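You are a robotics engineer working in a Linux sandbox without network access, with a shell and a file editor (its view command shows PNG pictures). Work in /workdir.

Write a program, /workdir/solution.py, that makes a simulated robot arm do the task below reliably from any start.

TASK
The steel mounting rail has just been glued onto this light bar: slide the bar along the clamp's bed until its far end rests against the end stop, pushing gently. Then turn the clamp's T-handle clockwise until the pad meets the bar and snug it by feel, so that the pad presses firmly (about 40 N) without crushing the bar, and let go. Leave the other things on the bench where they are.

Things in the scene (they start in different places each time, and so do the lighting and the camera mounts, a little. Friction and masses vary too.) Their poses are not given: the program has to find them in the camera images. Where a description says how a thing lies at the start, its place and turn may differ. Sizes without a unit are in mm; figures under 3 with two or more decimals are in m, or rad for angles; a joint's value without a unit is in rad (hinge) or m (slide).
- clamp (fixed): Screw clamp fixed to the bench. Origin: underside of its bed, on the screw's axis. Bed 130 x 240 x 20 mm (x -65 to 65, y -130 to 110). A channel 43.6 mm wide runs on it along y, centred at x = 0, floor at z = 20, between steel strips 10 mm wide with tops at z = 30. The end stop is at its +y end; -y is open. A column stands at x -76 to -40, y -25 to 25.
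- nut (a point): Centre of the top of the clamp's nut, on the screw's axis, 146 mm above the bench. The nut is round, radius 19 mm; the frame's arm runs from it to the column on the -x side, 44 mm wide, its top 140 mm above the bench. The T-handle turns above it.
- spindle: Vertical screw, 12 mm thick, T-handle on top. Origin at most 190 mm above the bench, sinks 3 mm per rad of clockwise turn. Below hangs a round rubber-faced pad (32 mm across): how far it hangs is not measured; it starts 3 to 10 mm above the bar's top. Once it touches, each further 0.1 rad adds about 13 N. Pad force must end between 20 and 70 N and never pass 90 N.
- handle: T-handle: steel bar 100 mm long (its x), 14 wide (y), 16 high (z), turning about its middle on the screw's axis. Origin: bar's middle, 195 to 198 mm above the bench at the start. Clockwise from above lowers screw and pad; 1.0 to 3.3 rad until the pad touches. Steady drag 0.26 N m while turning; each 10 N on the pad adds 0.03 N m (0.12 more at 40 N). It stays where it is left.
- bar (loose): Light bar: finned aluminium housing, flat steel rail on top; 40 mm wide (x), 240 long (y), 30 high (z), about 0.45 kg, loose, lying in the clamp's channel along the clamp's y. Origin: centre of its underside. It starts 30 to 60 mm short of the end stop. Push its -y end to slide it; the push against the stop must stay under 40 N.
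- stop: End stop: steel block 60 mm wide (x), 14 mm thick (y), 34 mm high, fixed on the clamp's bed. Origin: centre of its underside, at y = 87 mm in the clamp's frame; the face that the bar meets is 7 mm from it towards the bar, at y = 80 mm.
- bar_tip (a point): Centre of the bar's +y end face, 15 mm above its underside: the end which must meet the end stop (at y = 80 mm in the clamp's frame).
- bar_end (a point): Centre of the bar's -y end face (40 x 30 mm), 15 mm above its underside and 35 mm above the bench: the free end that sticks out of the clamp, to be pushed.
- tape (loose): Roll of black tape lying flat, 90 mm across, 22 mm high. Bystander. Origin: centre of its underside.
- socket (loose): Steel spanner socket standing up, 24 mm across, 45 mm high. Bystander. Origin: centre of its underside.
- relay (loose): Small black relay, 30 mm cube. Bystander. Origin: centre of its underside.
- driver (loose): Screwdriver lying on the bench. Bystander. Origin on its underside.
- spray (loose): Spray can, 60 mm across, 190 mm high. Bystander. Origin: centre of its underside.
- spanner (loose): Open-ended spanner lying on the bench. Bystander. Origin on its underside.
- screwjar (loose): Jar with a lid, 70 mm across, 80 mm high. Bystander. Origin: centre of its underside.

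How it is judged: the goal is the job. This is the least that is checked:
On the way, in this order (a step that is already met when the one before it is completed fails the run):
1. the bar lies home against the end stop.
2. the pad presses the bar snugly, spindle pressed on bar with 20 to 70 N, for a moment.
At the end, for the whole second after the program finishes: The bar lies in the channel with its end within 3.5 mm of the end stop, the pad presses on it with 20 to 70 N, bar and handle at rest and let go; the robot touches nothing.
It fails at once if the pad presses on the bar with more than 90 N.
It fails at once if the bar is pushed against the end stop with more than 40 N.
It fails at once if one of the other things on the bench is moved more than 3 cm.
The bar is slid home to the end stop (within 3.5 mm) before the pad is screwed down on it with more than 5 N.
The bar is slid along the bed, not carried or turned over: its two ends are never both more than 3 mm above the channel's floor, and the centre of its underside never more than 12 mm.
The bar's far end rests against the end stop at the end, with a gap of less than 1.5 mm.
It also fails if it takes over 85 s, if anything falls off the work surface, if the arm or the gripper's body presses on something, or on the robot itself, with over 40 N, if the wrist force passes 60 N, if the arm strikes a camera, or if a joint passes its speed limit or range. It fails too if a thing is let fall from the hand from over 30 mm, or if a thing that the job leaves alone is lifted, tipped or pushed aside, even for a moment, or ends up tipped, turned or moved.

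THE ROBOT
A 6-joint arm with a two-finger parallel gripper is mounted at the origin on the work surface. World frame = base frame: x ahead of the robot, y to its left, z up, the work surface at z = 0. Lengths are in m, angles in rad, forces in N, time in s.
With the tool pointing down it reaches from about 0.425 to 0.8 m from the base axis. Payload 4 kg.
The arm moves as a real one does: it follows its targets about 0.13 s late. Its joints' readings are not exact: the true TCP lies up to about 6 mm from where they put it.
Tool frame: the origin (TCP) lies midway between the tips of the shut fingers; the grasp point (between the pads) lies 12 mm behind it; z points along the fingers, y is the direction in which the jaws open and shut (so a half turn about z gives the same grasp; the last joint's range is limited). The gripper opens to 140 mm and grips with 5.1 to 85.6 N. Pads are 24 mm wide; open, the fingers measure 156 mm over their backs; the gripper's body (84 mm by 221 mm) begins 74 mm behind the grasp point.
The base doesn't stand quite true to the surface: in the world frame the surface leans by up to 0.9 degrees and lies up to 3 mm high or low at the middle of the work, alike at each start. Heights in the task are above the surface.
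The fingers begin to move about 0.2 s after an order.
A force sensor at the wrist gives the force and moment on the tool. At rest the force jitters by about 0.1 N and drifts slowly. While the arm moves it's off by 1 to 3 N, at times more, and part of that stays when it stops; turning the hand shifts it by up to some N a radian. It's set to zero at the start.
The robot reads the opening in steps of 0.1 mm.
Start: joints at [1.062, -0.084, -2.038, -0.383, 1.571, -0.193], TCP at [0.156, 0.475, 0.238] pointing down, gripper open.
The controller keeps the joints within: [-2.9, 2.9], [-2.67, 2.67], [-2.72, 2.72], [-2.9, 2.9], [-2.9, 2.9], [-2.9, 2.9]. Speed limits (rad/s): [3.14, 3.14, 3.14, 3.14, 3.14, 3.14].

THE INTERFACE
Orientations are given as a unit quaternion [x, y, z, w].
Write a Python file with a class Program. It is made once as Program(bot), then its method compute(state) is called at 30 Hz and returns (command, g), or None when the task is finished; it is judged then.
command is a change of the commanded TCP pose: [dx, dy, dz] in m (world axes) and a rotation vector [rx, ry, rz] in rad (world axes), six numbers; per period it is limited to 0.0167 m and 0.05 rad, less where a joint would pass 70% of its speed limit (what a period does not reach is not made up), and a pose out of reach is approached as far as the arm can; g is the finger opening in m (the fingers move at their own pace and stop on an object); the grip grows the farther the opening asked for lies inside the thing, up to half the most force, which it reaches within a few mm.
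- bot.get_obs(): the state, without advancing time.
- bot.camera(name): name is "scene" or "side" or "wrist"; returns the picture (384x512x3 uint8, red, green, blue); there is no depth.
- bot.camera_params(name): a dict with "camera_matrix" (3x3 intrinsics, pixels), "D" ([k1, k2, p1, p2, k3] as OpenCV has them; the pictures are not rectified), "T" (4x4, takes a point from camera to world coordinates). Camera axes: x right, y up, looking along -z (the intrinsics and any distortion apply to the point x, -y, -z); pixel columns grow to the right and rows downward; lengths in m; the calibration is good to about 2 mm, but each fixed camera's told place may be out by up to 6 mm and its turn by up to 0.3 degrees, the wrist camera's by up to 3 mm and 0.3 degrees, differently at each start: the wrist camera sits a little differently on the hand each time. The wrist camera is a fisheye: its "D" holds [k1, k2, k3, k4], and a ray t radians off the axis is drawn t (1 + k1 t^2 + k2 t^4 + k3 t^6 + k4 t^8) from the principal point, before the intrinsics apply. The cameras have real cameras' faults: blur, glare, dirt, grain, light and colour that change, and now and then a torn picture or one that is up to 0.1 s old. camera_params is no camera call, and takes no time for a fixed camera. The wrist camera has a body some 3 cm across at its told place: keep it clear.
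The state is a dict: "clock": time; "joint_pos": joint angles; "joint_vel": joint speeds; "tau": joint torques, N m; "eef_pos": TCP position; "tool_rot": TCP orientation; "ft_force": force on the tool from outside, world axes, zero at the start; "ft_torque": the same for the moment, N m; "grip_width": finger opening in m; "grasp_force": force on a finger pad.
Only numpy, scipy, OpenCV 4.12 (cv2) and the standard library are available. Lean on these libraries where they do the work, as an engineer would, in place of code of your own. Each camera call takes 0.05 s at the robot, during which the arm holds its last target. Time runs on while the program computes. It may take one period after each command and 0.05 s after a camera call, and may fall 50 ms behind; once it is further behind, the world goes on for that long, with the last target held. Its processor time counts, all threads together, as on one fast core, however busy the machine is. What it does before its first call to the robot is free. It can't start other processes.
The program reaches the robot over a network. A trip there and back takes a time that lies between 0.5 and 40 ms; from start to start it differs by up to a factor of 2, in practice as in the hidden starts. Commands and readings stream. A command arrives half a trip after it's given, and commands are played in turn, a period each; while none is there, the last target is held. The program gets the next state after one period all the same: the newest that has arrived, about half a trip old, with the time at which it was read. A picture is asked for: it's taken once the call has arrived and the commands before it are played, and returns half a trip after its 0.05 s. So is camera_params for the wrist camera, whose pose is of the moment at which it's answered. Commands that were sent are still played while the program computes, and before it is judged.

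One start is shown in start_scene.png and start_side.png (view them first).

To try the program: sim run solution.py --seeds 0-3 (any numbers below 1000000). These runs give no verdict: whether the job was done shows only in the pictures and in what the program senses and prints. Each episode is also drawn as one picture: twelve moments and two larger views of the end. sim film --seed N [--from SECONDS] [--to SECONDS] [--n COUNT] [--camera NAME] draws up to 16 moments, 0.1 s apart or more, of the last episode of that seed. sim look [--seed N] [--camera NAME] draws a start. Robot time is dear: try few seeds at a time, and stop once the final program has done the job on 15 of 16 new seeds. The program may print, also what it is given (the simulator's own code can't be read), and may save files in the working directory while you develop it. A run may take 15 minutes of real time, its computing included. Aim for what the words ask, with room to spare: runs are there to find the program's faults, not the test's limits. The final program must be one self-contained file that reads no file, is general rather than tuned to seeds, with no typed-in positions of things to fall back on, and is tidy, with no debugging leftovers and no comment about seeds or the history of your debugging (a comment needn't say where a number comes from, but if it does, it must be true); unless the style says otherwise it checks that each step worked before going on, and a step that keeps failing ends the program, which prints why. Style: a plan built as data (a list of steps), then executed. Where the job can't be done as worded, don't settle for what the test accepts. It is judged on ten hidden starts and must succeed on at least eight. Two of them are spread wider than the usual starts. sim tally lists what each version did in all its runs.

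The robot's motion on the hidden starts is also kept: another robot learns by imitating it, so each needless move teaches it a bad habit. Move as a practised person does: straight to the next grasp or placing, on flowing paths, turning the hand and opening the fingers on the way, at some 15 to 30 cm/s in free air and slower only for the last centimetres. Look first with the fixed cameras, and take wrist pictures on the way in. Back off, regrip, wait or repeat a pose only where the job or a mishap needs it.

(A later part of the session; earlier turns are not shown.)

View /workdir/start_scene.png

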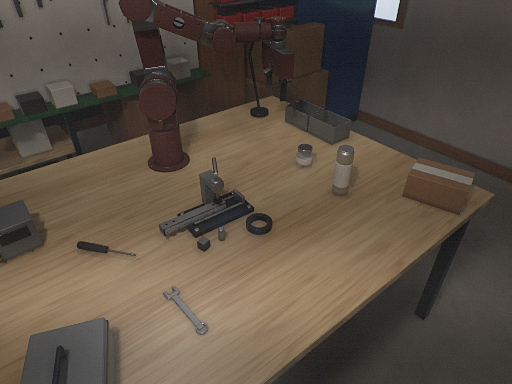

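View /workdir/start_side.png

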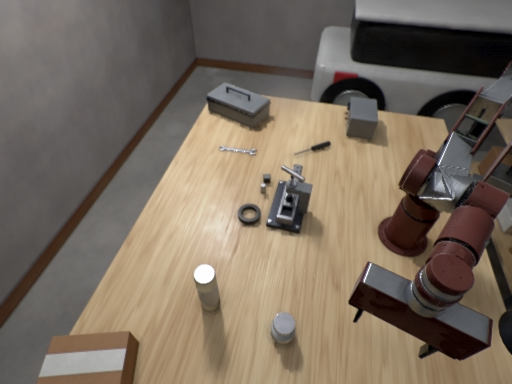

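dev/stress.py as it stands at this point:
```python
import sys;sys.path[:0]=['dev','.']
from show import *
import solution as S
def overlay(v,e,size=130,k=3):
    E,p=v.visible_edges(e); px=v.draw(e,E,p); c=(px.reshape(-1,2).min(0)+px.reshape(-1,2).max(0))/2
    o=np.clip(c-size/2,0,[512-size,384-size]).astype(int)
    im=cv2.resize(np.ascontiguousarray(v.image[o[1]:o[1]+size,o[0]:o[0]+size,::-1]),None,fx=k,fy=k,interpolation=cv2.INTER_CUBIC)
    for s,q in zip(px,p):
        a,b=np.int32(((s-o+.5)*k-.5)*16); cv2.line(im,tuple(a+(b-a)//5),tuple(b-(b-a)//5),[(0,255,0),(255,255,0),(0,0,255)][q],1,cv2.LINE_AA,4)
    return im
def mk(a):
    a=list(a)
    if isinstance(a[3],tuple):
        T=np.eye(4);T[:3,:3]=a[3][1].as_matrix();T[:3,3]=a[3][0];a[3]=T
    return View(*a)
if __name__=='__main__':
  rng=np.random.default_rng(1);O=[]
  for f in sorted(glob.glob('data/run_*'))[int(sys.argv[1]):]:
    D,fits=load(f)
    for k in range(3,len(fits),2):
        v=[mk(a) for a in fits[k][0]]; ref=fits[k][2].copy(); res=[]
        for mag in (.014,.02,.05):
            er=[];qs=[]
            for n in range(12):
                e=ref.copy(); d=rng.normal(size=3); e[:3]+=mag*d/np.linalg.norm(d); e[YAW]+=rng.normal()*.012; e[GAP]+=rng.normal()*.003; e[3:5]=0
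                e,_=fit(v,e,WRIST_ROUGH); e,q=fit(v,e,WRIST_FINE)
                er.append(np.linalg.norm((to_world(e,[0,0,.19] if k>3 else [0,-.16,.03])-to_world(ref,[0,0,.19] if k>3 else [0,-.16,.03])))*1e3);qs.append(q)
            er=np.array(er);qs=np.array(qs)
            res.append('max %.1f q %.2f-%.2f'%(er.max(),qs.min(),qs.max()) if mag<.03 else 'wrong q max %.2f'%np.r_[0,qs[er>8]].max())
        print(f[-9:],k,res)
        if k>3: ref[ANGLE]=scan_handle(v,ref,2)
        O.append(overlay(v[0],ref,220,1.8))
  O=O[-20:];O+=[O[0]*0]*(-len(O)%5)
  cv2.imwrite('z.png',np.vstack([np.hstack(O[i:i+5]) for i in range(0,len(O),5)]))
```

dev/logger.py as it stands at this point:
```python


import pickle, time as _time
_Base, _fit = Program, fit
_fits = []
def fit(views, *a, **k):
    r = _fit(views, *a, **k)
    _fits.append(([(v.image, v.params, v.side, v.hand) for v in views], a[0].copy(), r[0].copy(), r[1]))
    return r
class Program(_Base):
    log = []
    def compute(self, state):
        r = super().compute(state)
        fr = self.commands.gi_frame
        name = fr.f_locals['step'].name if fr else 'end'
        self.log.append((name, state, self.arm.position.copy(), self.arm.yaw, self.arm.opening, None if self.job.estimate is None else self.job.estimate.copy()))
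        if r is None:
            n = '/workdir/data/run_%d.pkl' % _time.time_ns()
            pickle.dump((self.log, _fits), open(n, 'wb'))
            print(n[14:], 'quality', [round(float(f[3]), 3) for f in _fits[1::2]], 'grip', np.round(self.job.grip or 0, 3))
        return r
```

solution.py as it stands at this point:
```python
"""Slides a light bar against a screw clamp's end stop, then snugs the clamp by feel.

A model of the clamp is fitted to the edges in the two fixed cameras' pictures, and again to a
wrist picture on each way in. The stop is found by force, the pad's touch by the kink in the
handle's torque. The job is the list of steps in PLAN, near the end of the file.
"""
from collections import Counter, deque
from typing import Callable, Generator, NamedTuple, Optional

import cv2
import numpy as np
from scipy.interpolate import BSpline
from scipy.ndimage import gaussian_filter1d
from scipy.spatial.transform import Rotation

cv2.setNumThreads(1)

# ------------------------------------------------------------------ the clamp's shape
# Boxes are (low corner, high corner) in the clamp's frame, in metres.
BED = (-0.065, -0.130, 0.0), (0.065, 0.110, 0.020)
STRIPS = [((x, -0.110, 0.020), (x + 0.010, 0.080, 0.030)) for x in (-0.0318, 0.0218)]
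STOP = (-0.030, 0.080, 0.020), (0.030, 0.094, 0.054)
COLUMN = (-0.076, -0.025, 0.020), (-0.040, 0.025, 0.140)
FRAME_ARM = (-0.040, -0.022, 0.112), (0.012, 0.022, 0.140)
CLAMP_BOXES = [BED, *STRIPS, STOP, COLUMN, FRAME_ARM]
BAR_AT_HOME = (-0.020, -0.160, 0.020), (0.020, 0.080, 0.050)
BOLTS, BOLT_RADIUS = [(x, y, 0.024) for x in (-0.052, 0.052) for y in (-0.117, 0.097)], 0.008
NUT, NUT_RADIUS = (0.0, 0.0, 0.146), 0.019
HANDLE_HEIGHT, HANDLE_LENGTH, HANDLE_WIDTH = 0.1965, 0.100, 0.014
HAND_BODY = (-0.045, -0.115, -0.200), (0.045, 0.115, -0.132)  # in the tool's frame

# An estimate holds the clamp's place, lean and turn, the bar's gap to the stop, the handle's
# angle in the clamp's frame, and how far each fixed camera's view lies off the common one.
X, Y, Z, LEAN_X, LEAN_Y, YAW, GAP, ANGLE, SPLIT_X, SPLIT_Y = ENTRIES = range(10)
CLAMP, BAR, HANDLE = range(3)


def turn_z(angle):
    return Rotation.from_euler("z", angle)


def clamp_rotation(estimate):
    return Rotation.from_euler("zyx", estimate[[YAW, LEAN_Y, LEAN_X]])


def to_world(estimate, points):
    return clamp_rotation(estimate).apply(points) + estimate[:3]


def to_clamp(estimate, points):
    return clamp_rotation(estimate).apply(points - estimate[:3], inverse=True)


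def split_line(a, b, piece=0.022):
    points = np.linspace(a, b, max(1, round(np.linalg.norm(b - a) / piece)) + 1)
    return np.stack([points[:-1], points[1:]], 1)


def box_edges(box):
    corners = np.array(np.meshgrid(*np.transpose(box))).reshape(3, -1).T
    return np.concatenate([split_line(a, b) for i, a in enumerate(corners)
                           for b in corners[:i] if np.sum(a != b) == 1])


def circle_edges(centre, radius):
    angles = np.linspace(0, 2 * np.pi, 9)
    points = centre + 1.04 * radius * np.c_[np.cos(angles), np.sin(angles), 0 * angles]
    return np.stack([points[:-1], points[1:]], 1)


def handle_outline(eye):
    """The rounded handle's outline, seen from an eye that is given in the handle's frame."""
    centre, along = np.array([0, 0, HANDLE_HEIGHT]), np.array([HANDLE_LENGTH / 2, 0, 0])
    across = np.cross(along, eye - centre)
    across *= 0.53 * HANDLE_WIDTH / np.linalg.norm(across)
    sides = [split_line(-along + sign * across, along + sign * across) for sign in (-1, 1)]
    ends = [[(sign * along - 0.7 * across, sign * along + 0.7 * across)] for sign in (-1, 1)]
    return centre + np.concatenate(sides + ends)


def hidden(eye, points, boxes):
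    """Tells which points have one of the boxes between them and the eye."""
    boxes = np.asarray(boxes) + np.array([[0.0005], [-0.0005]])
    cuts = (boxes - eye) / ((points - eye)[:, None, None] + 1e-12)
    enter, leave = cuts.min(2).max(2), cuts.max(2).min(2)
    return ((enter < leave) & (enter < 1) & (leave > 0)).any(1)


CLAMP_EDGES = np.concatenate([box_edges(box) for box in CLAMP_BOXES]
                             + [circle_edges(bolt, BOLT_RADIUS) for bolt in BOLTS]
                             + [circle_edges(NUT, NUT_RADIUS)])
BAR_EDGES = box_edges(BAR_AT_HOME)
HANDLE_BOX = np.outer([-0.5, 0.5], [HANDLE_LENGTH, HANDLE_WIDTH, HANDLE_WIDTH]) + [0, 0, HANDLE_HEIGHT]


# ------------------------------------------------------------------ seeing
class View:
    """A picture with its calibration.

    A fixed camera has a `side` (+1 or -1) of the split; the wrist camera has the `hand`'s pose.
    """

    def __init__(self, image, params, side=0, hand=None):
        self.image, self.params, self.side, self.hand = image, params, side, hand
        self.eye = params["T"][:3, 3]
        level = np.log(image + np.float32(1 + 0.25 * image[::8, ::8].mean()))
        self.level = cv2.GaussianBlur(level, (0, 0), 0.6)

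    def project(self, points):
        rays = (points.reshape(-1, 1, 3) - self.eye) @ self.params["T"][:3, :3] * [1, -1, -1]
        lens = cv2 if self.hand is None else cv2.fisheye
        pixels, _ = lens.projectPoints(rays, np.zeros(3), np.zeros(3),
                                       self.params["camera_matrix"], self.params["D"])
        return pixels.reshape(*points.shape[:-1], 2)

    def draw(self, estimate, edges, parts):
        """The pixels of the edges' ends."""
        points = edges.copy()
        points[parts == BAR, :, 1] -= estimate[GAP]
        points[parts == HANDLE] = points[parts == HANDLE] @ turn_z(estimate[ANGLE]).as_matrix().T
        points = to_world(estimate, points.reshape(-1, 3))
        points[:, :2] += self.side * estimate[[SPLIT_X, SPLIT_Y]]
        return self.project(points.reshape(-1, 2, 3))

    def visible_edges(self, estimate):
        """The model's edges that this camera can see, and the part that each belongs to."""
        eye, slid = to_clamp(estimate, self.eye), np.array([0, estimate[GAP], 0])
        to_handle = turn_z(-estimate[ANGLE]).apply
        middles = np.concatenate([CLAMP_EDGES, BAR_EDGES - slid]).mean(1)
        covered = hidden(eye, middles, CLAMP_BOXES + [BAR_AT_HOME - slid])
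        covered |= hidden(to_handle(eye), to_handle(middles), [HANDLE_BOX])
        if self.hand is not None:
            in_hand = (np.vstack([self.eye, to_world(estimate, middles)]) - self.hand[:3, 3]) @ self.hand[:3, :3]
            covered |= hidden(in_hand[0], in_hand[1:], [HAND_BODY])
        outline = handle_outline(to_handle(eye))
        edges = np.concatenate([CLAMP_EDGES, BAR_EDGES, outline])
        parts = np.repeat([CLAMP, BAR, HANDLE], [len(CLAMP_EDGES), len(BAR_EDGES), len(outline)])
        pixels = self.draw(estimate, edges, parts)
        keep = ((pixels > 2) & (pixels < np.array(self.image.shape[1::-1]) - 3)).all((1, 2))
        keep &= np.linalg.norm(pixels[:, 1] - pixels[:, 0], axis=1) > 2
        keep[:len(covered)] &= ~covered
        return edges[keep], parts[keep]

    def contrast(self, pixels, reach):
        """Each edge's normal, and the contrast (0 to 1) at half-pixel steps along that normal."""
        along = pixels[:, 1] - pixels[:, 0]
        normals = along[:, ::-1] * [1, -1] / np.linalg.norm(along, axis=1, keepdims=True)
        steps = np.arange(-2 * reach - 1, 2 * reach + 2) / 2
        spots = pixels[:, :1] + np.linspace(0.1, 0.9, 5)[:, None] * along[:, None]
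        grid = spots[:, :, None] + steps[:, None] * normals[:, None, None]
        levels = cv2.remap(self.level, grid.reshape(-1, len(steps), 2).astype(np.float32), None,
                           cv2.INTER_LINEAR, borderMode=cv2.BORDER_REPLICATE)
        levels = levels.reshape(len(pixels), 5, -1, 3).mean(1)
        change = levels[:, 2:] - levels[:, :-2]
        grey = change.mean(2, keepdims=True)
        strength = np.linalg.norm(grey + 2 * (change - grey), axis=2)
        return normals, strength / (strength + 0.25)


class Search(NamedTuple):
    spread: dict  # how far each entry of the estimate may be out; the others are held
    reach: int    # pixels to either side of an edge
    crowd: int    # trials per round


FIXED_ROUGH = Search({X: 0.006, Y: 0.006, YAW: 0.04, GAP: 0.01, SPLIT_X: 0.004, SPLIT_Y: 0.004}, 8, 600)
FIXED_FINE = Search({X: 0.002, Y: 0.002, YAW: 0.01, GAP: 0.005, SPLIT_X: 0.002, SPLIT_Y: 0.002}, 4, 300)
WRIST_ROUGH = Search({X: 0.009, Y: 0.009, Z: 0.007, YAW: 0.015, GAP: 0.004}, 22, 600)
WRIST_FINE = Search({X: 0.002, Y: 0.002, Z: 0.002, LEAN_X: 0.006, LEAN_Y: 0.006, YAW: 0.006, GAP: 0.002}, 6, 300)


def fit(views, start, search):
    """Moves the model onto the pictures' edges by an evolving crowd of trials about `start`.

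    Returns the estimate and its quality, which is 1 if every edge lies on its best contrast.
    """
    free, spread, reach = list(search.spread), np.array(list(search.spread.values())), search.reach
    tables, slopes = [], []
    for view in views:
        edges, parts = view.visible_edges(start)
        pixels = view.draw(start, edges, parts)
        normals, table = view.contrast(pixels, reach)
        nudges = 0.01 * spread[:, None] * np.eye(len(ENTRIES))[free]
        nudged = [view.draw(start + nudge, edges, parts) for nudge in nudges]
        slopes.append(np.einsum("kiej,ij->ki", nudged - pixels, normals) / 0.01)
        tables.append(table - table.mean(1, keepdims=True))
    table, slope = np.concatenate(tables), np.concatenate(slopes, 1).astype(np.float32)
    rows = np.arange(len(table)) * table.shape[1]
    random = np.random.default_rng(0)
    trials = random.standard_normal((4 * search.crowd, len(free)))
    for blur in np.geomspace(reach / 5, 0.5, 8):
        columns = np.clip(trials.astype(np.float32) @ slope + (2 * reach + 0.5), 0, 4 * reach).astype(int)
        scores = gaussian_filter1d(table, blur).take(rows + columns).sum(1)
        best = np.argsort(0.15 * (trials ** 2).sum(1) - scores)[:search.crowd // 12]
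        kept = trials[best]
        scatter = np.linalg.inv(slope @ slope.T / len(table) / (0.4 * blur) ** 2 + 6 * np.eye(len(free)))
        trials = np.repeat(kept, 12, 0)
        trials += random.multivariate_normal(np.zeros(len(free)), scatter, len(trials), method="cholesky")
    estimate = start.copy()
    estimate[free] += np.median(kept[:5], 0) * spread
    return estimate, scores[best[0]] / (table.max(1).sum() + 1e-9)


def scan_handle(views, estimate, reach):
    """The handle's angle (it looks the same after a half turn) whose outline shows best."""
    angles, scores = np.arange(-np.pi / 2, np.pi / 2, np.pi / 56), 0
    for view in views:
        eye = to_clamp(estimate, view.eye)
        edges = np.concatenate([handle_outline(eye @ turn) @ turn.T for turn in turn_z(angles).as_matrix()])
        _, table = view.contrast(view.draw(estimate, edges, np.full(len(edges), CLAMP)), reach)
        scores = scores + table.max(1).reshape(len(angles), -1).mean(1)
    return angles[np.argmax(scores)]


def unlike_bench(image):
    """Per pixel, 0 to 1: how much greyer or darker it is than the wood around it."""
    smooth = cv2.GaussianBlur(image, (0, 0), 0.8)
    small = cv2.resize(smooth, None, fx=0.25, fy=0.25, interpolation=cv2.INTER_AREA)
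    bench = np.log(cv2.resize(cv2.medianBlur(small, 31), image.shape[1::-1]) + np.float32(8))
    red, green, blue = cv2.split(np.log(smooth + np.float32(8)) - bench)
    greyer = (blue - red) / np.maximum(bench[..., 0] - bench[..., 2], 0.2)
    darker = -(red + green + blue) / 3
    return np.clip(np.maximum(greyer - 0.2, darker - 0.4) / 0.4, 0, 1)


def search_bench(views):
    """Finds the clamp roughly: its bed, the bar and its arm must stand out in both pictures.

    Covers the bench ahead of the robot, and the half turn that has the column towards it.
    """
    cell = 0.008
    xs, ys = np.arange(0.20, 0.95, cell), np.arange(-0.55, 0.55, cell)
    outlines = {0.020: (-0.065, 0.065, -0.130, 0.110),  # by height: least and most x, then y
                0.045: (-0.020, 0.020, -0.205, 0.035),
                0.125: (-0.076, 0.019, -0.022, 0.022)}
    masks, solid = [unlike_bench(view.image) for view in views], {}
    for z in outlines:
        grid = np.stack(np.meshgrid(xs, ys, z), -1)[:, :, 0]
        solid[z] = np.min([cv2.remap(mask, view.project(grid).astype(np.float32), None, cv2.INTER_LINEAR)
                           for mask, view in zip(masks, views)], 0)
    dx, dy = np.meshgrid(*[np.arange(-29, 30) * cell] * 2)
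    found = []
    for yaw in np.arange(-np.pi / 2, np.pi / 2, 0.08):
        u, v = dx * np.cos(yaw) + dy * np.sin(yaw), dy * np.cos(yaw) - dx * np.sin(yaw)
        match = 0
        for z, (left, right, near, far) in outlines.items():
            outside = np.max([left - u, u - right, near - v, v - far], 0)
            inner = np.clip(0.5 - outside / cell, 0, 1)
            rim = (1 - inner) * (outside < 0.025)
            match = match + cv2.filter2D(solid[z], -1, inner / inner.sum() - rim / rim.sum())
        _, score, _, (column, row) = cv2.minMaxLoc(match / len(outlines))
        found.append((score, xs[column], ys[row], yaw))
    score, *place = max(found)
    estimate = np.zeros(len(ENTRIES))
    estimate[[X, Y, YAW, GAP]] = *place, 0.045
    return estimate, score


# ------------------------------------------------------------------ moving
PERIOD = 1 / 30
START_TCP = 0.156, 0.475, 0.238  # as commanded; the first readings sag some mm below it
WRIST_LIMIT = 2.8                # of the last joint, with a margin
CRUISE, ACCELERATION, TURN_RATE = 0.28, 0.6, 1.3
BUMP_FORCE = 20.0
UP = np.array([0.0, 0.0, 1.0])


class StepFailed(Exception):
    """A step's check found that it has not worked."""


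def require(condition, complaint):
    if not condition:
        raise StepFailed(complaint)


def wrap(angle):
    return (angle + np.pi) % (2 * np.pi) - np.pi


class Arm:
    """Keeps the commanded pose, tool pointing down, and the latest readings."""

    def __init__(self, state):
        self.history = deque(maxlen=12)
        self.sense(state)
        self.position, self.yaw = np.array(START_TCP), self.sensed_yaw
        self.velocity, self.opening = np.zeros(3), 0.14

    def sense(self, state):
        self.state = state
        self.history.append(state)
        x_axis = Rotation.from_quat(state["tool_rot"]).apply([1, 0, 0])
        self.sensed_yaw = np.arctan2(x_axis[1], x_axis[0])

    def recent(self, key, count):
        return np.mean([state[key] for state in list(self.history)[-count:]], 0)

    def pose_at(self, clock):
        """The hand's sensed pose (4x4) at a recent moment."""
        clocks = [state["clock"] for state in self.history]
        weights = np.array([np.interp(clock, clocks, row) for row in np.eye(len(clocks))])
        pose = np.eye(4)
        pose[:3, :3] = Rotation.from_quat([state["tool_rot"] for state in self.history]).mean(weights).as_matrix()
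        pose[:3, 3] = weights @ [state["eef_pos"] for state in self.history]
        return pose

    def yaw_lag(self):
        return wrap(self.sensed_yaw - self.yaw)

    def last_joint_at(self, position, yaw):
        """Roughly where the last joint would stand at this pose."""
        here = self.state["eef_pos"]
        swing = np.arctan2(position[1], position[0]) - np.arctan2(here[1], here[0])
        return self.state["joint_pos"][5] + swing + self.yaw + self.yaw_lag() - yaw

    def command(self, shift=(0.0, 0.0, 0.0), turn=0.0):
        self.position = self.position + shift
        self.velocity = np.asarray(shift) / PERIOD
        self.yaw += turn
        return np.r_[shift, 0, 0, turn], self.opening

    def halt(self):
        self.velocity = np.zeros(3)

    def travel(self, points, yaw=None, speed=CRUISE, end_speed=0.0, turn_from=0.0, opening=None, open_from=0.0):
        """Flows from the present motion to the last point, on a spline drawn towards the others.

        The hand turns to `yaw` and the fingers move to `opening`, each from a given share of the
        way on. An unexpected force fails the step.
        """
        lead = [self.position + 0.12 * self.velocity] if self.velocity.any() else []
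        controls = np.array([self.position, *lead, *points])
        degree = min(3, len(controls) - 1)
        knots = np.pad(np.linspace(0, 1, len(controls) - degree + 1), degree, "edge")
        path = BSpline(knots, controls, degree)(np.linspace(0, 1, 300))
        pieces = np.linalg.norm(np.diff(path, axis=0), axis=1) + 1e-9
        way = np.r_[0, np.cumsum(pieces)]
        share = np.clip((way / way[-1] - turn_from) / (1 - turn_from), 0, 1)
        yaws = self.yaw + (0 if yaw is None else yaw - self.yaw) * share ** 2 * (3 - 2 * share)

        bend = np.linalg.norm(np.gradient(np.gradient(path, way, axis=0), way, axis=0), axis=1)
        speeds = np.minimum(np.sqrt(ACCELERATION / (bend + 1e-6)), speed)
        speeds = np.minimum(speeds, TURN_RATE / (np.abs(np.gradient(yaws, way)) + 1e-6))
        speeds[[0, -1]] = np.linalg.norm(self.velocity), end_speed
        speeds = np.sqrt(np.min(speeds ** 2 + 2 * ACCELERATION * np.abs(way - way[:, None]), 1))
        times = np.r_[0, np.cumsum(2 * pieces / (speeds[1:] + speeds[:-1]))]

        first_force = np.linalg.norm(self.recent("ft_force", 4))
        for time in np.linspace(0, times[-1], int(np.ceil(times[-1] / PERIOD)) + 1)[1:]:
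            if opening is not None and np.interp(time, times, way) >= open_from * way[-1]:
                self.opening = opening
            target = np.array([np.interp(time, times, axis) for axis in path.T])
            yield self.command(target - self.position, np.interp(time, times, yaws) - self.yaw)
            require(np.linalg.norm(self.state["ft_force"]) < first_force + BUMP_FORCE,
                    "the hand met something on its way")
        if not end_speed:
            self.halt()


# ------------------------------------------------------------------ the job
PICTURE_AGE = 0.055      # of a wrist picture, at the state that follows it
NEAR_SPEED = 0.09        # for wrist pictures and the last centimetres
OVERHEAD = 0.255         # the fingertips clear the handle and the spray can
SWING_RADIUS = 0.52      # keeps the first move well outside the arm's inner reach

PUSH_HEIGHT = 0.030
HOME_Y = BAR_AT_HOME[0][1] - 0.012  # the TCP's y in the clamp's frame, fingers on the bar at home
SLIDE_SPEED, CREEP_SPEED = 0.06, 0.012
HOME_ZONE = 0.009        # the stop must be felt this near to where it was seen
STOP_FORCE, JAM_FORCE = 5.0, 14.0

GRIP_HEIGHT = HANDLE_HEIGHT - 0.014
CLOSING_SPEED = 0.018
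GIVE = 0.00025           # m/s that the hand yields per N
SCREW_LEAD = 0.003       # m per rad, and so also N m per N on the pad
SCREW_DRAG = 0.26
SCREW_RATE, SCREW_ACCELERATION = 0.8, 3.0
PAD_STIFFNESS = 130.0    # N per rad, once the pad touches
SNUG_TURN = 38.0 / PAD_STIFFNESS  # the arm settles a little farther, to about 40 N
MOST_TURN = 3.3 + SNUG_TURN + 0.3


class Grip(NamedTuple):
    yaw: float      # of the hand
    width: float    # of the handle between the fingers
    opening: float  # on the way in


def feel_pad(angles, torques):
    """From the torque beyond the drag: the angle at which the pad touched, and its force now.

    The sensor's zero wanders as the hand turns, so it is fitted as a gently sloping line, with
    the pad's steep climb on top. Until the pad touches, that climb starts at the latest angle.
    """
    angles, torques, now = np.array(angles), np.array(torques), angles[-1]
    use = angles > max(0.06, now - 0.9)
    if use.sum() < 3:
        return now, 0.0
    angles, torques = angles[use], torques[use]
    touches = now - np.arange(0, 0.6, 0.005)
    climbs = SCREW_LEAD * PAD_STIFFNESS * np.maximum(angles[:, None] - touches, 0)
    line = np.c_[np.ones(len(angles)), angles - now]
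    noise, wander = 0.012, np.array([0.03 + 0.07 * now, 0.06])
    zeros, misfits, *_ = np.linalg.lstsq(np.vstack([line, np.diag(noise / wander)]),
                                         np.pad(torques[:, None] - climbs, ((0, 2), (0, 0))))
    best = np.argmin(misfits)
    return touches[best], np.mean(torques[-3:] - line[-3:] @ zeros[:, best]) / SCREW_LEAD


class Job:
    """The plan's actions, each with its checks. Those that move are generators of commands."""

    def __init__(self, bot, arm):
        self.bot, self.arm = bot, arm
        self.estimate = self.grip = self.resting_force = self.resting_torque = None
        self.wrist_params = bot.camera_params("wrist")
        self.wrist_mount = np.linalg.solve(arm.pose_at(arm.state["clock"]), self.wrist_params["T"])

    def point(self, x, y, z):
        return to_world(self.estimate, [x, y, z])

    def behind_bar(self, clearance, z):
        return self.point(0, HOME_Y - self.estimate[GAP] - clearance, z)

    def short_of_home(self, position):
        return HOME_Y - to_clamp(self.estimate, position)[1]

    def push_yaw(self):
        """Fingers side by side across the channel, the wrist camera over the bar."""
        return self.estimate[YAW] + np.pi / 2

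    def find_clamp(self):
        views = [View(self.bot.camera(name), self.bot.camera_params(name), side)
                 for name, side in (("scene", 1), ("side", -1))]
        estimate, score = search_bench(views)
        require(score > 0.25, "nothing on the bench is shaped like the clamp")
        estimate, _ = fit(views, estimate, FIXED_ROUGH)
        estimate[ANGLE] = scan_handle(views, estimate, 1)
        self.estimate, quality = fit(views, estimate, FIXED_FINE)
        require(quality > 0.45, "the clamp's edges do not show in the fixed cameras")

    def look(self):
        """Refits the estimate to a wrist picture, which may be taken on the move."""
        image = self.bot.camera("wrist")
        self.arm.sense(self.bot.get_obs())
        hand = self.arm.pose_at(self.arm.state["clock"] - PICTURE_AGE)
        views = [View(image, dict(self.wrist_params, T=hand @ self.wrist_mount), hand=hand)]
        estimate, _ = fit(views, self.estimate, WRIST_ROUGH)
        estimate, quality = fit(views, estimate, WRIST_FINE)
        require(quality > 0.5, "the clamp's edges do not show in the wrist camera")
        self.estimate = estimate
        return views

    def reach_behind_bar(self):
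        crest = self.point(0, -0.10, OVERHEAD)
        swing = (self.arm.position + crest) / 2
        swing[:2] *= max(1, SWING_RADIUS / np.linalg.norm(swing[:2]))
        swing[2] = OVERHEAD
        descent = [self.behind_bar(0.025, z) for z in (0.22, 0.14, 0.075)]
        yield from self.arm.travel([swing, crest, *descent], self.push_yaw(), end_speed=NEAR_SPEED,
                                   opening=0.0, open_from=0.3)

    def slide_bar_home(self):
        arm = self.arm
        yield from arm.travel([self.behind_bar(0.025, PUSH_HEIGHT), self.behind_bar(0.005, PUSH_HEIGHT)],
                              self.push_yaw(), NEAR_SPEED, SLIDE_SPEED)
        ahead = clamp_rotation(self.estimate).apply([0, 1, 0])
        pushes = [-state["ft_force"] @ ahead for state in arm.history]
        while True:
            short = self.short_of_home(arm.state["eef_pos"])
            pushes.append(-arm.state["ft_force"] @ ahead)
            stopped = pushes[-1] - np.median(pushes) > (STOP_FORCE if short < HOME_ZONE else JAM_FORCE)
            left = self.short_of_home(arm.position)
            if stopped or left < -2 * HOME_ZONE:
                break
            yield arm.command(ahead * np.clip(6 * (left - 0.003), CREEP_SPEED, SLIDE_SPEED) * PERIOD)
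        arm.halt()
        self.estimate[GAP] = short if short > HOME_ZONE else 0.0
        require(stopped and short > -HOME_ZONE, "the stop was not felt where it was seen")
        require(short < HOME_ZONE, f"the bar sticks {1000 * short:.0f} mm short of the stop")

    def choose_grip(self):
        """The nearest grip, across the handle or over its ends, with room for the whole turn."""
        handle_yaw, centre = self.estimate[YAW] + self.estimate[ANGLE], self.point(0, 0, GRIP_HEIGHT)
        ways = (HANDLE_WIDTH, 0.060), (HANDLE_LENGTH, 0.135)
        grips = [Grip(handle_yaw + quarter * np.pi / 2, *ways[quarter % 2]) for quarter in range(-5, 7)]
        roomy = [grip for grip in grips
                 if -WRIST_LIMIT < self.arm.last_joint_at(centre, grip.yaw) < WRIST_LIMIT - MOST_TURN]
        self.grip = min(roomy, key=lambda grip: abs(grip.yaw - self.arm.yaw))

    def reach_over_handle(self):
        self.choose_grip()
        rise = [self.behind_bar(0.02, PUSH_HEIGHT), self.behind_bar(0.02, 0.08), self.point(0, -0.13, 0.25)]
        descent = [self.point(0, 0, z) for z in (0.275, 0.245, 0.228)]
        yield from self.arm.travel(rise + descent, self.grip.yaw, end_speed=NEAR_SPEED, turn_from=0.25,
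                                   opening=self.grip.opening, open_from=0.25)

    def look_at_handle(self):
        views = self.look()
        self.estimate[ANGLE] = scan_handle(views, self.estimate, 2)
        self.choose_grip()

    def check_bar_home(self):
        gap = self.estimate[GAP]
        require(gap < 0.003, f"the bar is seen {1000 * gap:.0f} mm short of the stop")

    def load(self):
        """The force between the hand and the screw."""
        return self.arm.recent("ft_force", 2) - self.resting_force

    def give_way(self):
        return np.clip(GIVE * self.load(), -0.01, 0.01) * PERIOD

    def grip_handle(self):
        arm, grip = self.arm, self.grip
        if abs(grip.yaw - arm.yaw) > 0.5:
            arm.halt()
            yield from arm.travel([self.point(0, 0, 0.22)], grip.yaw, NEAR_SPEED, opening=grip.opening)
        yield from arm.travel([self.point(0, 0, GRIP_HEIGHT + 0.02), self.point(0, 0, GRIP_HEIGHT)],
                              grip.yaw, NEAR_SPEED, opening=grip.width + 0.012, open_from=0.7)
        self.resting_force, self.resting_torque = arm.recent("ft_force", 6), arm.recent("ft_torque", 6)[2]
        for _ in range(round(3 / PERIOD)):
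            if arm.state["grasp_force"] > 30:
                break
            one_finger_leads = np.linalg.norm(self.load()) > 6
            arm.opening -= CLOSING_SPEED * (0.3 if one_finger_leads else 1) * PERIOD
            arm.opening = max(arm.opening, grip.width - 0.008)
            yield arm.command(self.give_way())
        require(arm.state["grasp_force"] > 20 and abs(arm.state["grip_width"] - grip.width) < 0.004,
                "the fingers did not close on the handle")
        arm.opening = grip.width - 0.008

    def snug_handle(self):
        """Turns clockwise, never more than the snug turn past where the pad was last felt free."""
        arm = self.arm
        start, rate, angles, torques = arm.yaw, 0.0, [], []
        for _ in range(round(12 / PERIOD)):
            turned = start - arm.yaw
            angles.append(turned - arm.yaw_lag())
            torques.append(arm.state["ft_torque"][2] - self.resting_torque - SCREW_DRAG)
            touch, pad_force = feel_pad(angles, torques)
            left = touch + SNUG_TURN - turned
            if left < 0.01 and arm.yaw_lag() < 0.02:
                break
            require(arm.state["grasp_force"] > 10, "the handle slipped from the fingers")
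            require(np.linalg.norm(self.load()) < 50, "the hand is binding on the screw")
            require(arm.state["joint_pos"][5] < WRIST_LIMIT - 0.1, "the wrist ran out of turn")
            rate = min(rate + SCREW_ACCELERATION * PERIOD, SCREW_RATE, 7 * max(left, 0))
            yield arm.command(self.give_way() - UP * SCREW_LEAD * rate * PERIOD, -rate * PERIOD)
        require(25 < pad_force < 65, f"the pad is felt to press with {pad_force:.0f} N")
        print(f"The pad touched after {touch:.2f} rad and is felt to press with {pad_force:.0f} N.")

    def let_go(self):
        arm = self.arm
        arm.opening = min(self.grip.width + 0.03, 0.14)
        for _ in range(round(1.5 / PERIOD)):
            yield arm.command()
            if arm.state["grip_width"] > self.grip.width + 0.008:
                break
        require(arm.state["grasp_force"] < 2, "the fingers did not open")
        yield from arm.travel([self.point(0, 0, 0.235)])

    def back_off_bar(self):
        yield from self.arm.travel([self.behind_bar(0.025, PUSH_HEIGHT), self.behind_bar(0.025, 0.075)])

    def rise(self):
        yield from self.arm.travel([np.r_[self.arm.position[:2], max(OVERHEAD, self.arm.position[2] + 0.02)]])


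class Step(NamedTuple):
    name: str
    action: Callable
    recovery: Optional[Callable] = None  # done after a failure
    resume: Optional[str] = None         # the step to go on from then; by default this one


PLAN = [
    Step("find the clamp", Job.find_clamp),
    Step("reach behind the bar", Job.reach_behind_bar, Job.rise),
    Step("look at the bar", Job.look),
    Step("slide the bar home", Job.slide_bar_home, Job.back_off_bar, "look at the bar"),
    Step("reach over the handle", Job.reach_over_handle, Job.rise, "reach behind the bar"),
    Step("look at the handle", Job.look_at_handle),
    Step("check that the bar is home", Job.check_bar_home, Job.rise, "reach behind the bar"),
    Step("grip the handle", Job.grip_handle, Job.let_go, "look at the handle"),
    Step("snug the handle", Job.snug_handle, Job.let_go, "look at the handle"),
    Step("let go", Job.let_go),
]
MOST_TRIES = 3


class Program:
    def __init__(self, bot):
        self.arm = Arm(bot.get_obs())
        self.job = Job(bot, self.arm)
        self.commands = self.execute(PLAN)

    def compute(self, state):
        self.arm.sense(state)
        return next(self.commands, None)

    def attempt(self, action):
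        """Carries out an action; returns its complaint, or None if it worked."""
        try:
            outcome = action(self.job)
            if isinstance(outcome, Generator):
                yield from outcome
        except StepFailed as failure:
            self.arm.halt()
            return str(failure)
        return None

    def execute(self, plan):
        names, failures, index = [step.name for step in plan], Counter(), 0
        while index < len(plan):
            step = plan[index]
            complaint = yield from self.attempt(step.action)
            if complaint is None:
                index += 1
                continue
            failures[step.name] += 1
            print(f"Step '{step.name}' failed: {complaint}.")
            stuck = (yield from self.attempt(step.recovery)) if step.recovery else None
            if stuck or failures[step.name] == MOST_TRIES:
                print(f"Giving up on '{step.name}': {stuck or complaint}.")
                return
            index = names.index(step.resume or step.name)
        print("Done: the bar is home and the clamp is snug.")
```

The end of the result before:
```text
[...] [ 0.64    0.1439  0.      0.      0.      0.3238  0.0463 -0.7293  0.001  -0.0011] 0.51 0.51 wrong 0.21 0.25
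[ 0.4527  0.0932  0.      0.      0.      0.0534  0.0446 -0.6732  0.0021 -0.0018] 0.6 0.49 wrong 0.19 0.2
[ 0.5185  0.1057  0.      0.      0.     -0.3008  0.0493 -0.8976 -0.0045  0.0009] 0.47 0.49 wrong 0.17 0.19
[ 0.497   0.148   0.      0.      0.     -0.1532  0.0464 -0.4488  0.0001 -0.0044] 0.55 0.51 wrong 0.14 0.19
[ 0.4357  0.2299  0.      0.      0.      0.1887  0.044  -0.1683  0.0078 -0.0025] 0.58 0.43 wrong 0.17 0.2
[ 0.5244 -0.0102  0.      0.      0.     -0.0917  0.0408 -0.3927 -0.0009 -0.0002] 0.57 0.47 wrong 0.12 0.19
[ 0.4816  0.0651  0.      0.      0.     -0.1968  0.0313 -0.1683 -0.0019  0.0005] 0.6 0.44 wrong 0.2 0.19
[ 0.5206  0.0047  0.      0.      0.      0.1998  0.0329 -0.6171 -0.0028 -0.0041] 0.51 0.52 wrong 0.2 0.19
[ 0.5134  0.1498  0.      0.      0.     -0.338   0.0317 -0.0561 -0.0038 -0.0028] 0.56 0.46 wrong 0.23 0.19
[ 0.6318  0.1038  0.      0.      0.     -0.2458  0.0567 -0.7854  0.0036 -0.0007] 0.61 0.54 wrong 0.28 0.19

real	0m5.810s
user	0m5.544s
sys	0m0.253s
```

```bash
cd /workdir; export OPENBLAS_NUM_THREADS=1; cat > dev/dbg.py <<'E'
import sys;sys.path[:0]=['dev','.']
from stress import *
import time
rng=np.random.default_rng(1);O=[]
for f in sorted(glob.glob('data/run_*'))[1:4:2]:
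    D,fits=load(f);v=[mk(a) for a in fits[3][0]];ref=fits[3][2].copy();c=0
    for n in range(60):
        e=ref.copy(); d=rng.normal(size=3); e[:3]+=.015*d/np.linalg.norm(d); e[YAW]+=rng.normal()*.012; e[GAP]+=rng.normal()*.003; e[3:5]=0
        t=time.time();e1,q1=fit(v,e,WRIST_ROUGH); e2,q=fit(v,e1,WRIST_FINE);t=time.time()-t
        if np.linalg.norm(e2[:3]-ref[:3])>.006:
            print(to_clamp(ref,e[:3])*1e3,to_clamp(ref,e1[:3])*1e3,(e1-ref)[[YAW,GAP]],round(q1,2),round(q,2),round(t,3));c+=1
            if c<3:O.append(overlay(v[0],e2,220,2))
if O:cv2.imwrite('z.png',np.hstack(O))
E
python3 dev/dbg.py
```

View /workdir/z.png

```text
[12.7101 -7.6093 -2.3564] [  4.1953   0.2085 -19.2429] [-0.0061  0.0027] 0.55 0.56 0.013
[12.0628 -3.656  -8.1315] [  4.0603  -1.4676 -22.6464] [-0.0037  0.002 ] 0.54 0.58 0.011
[  2.7775  -7.4998 -12.6901] [  3.244    3.1878 -17.9018] [-0.001   0.0049] 0.54 0.53 0.012
[  6.5641  -7.358  -11.3037] [  3.6053   3.8402 -21.184 ] [-0.003   0.0067] 0.55 0.55 0.012
[11.8092 -3.8248 -8.4211] [  4.141   -1.7948 -22.1517] [-0.0052  0.0012] 0.53 0.55 0.018
[  7.7039  -6.0082 -11.3821] [  3.6444   3.9336 -20.9585] [-0.0046  0.0063] 0.55 0.55 0.011
[  7.0321   1.8787 -13.1157] [  3.226    2.982  -16.6627] [0.0013 0.0047] 0.52 0.53 0.011
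[12.346  -7.4046 -4.2129] [  4.0296  -1.7713 -20.6949] [-0.0032  0.0008] 0.53 0.55 0.011
[13.2515 -4.0585  5.7382] [ -0.2563 -14.0792  -1.4785] [0.0024 0.0024] 0.52 0.51 0.011
[  8.186  -12.2223  -2.9333] [ -0.3016 -15.721   -2.3359] [ 0.0014 -0.0027] 0.51 0.53 0.011
[12.3189  4.8803 -7.0305] [ -0.4105 -16.0574  -2.7885] [0.003 0.002] 0.54 0.52 0.011
[  5.6057 -13.8381   1.4433] [ -0.3273 -16.2136  -1.9777] [0.0039 0.0068] 0.49 0.52 0.011
[12.2912 -8.579   0.572 ] [ -0.1411 -14.8712  -2.6808] [ 0.0002 -0.0023] 0.51 0.52 0.011
[13.7037 -0.7458  6.0542] [  0.7367 -14.3605  -3.1192] [-0.0029 -0.0028] 0.5 0.49 0.011
[14.408   3.4714  2.3149] [ -0.1449 -13.9529  -3.0495] [0.0034 0.0026] 0.53 0.49 0.011
```

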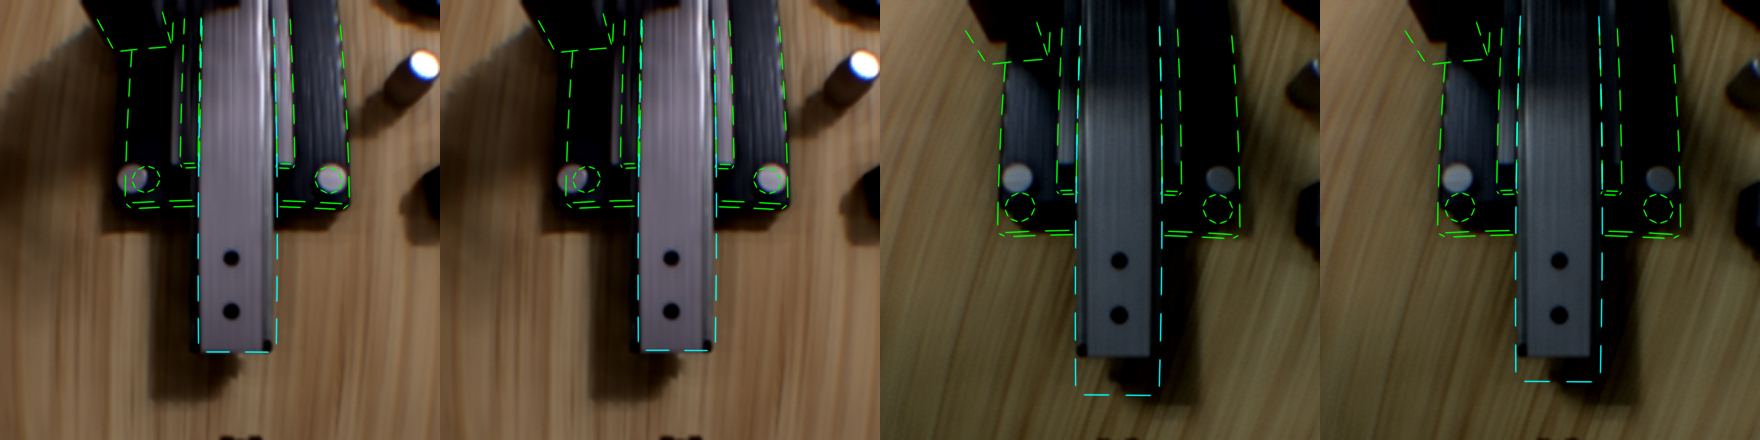

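```bash
cd /workdir; export OPENBLAS_NUM_THREADS=1; python3 - <<'E'
s=open('solution.py').read()
s=s.replace("WRIST_ROUGH = Search({X: 0.009, Y: 0.009, Z: 0.007, YAW: 0.015, GAP: 0.004}, 22, 600)","WRIST_ROUGH = Search({X: 0.005, Y: 0.005, Z: 0.007, YAW: 0.015, GAP: 0.004}, 15, 300)")
s=s.replace('''def scan_handle(''','''def fit_wrist(views, estimate):
    """Fits from several starts, because short edges are only found from nearby."""
    shifts = np.zeros((5, len(ENTRIES)))
    shifts[1:, [X, Y]] = 0.011 * clamp_rotation(estimate).apply([[1, 0, 0], [-1, 0, 0], [0, 1, 0], [0, -1, 0]])[:, :2]
    rough, _ = max((fit(views, estimate + shift, WRIST_ROUGH) for shift in shifts), key=lambda found: found[1])
    return fit(views, rough, WRIST_FINE)


def scan_handle(''')
s=s.replace('''        estimate, _ = fit(views, self.estimate, WRIST_ROUGH)
        estimate, quality = fit(views, estimate, WRIST_FINE)
        require(quality > 0.5,''','''        estimate, quality = fit_wrist(views, self.estimate)
        require(quality > 0.38,''').replace("require(quality > 0.45,","require(quality > 0.33,")
open('solution.py','w').write(s)
s=open('dev/stress.py').read()
s=s.replace("e,_=fit(v,e,WRIST_ROUGH); e,q=fit(v,e,WRIST_FINE)","e,q=fit_wrist(v,e)").replace("range(12)","range(20)")
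open('dev/stress.py','w').write(s)
s=open('dev/logger.py').read()
s=s.replace("    _fits.append(","    if a[1] is not WRIST_ROUGH or _fits[-1][4] is not WRIST_ROUGH: _fits.append(").replace("r[1]))\n    return r","r[1], a[1]))\n    return r").replace("(self.log, _fits)","(self.log, [f[:4] for f in _fits])")
open('dev/logger.py','w').write(s)
E
time python3 dev/stress.py 0
```

```text
91215.pkl 3 ['max 1.1 q 0.73-0.75', 'max 1.7 q 0.72-0.76', 'wrong q max 0.66']
91215.pkl 5 ['max 1.7 q 0.64-0.66', 'max 1.9 q 0.63-0.66', 'wrong q max 0.51']
93849.pkl 3 ['max 1.1 q 0.70-0.74', 'max 1.0 q 0.72-0.75', 'wrong q max 0.59']
93849.pkl 5 ['max 1.7 q 0.60-0.63', 'max 2.2 q 0.60-0.63', 'wrong q max 0.50']
80834.pkl 3 ['max 1.5 q 0.76-0.78', 'max 1.0 q 0.76-0.79', 'wrong q max 0.70']
80834.pkl 5 ['max 1.5 q 0.60-0.63', 'max 1.6 q 0.60-0.63', 'wrong q max 0.39']
56728.pkl 3 ['max 1.2 q 0.64-0.68', 'max 1.4 q 0.62-0.69', 'wrong q max 0.53']
56728.pkl 5 ['max 1.4 q 0.50-0.52', 'max 7.2 q 0.37-0.52', 'wrong q max 0.44']
35542.pkl 3 ['max 1.3 q 0.70-0.72', 'max 0.8 q 0.70-0.73', 'wrong q max 0.66']
35542.pkl 5 ['max 1.8 q 0.64-0.65', 'max 2.8 q 0.64-0.67', 'wrong q max 0.49']

real	0m21.045s
user	0m20.947s
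sys	0m0.084s
```

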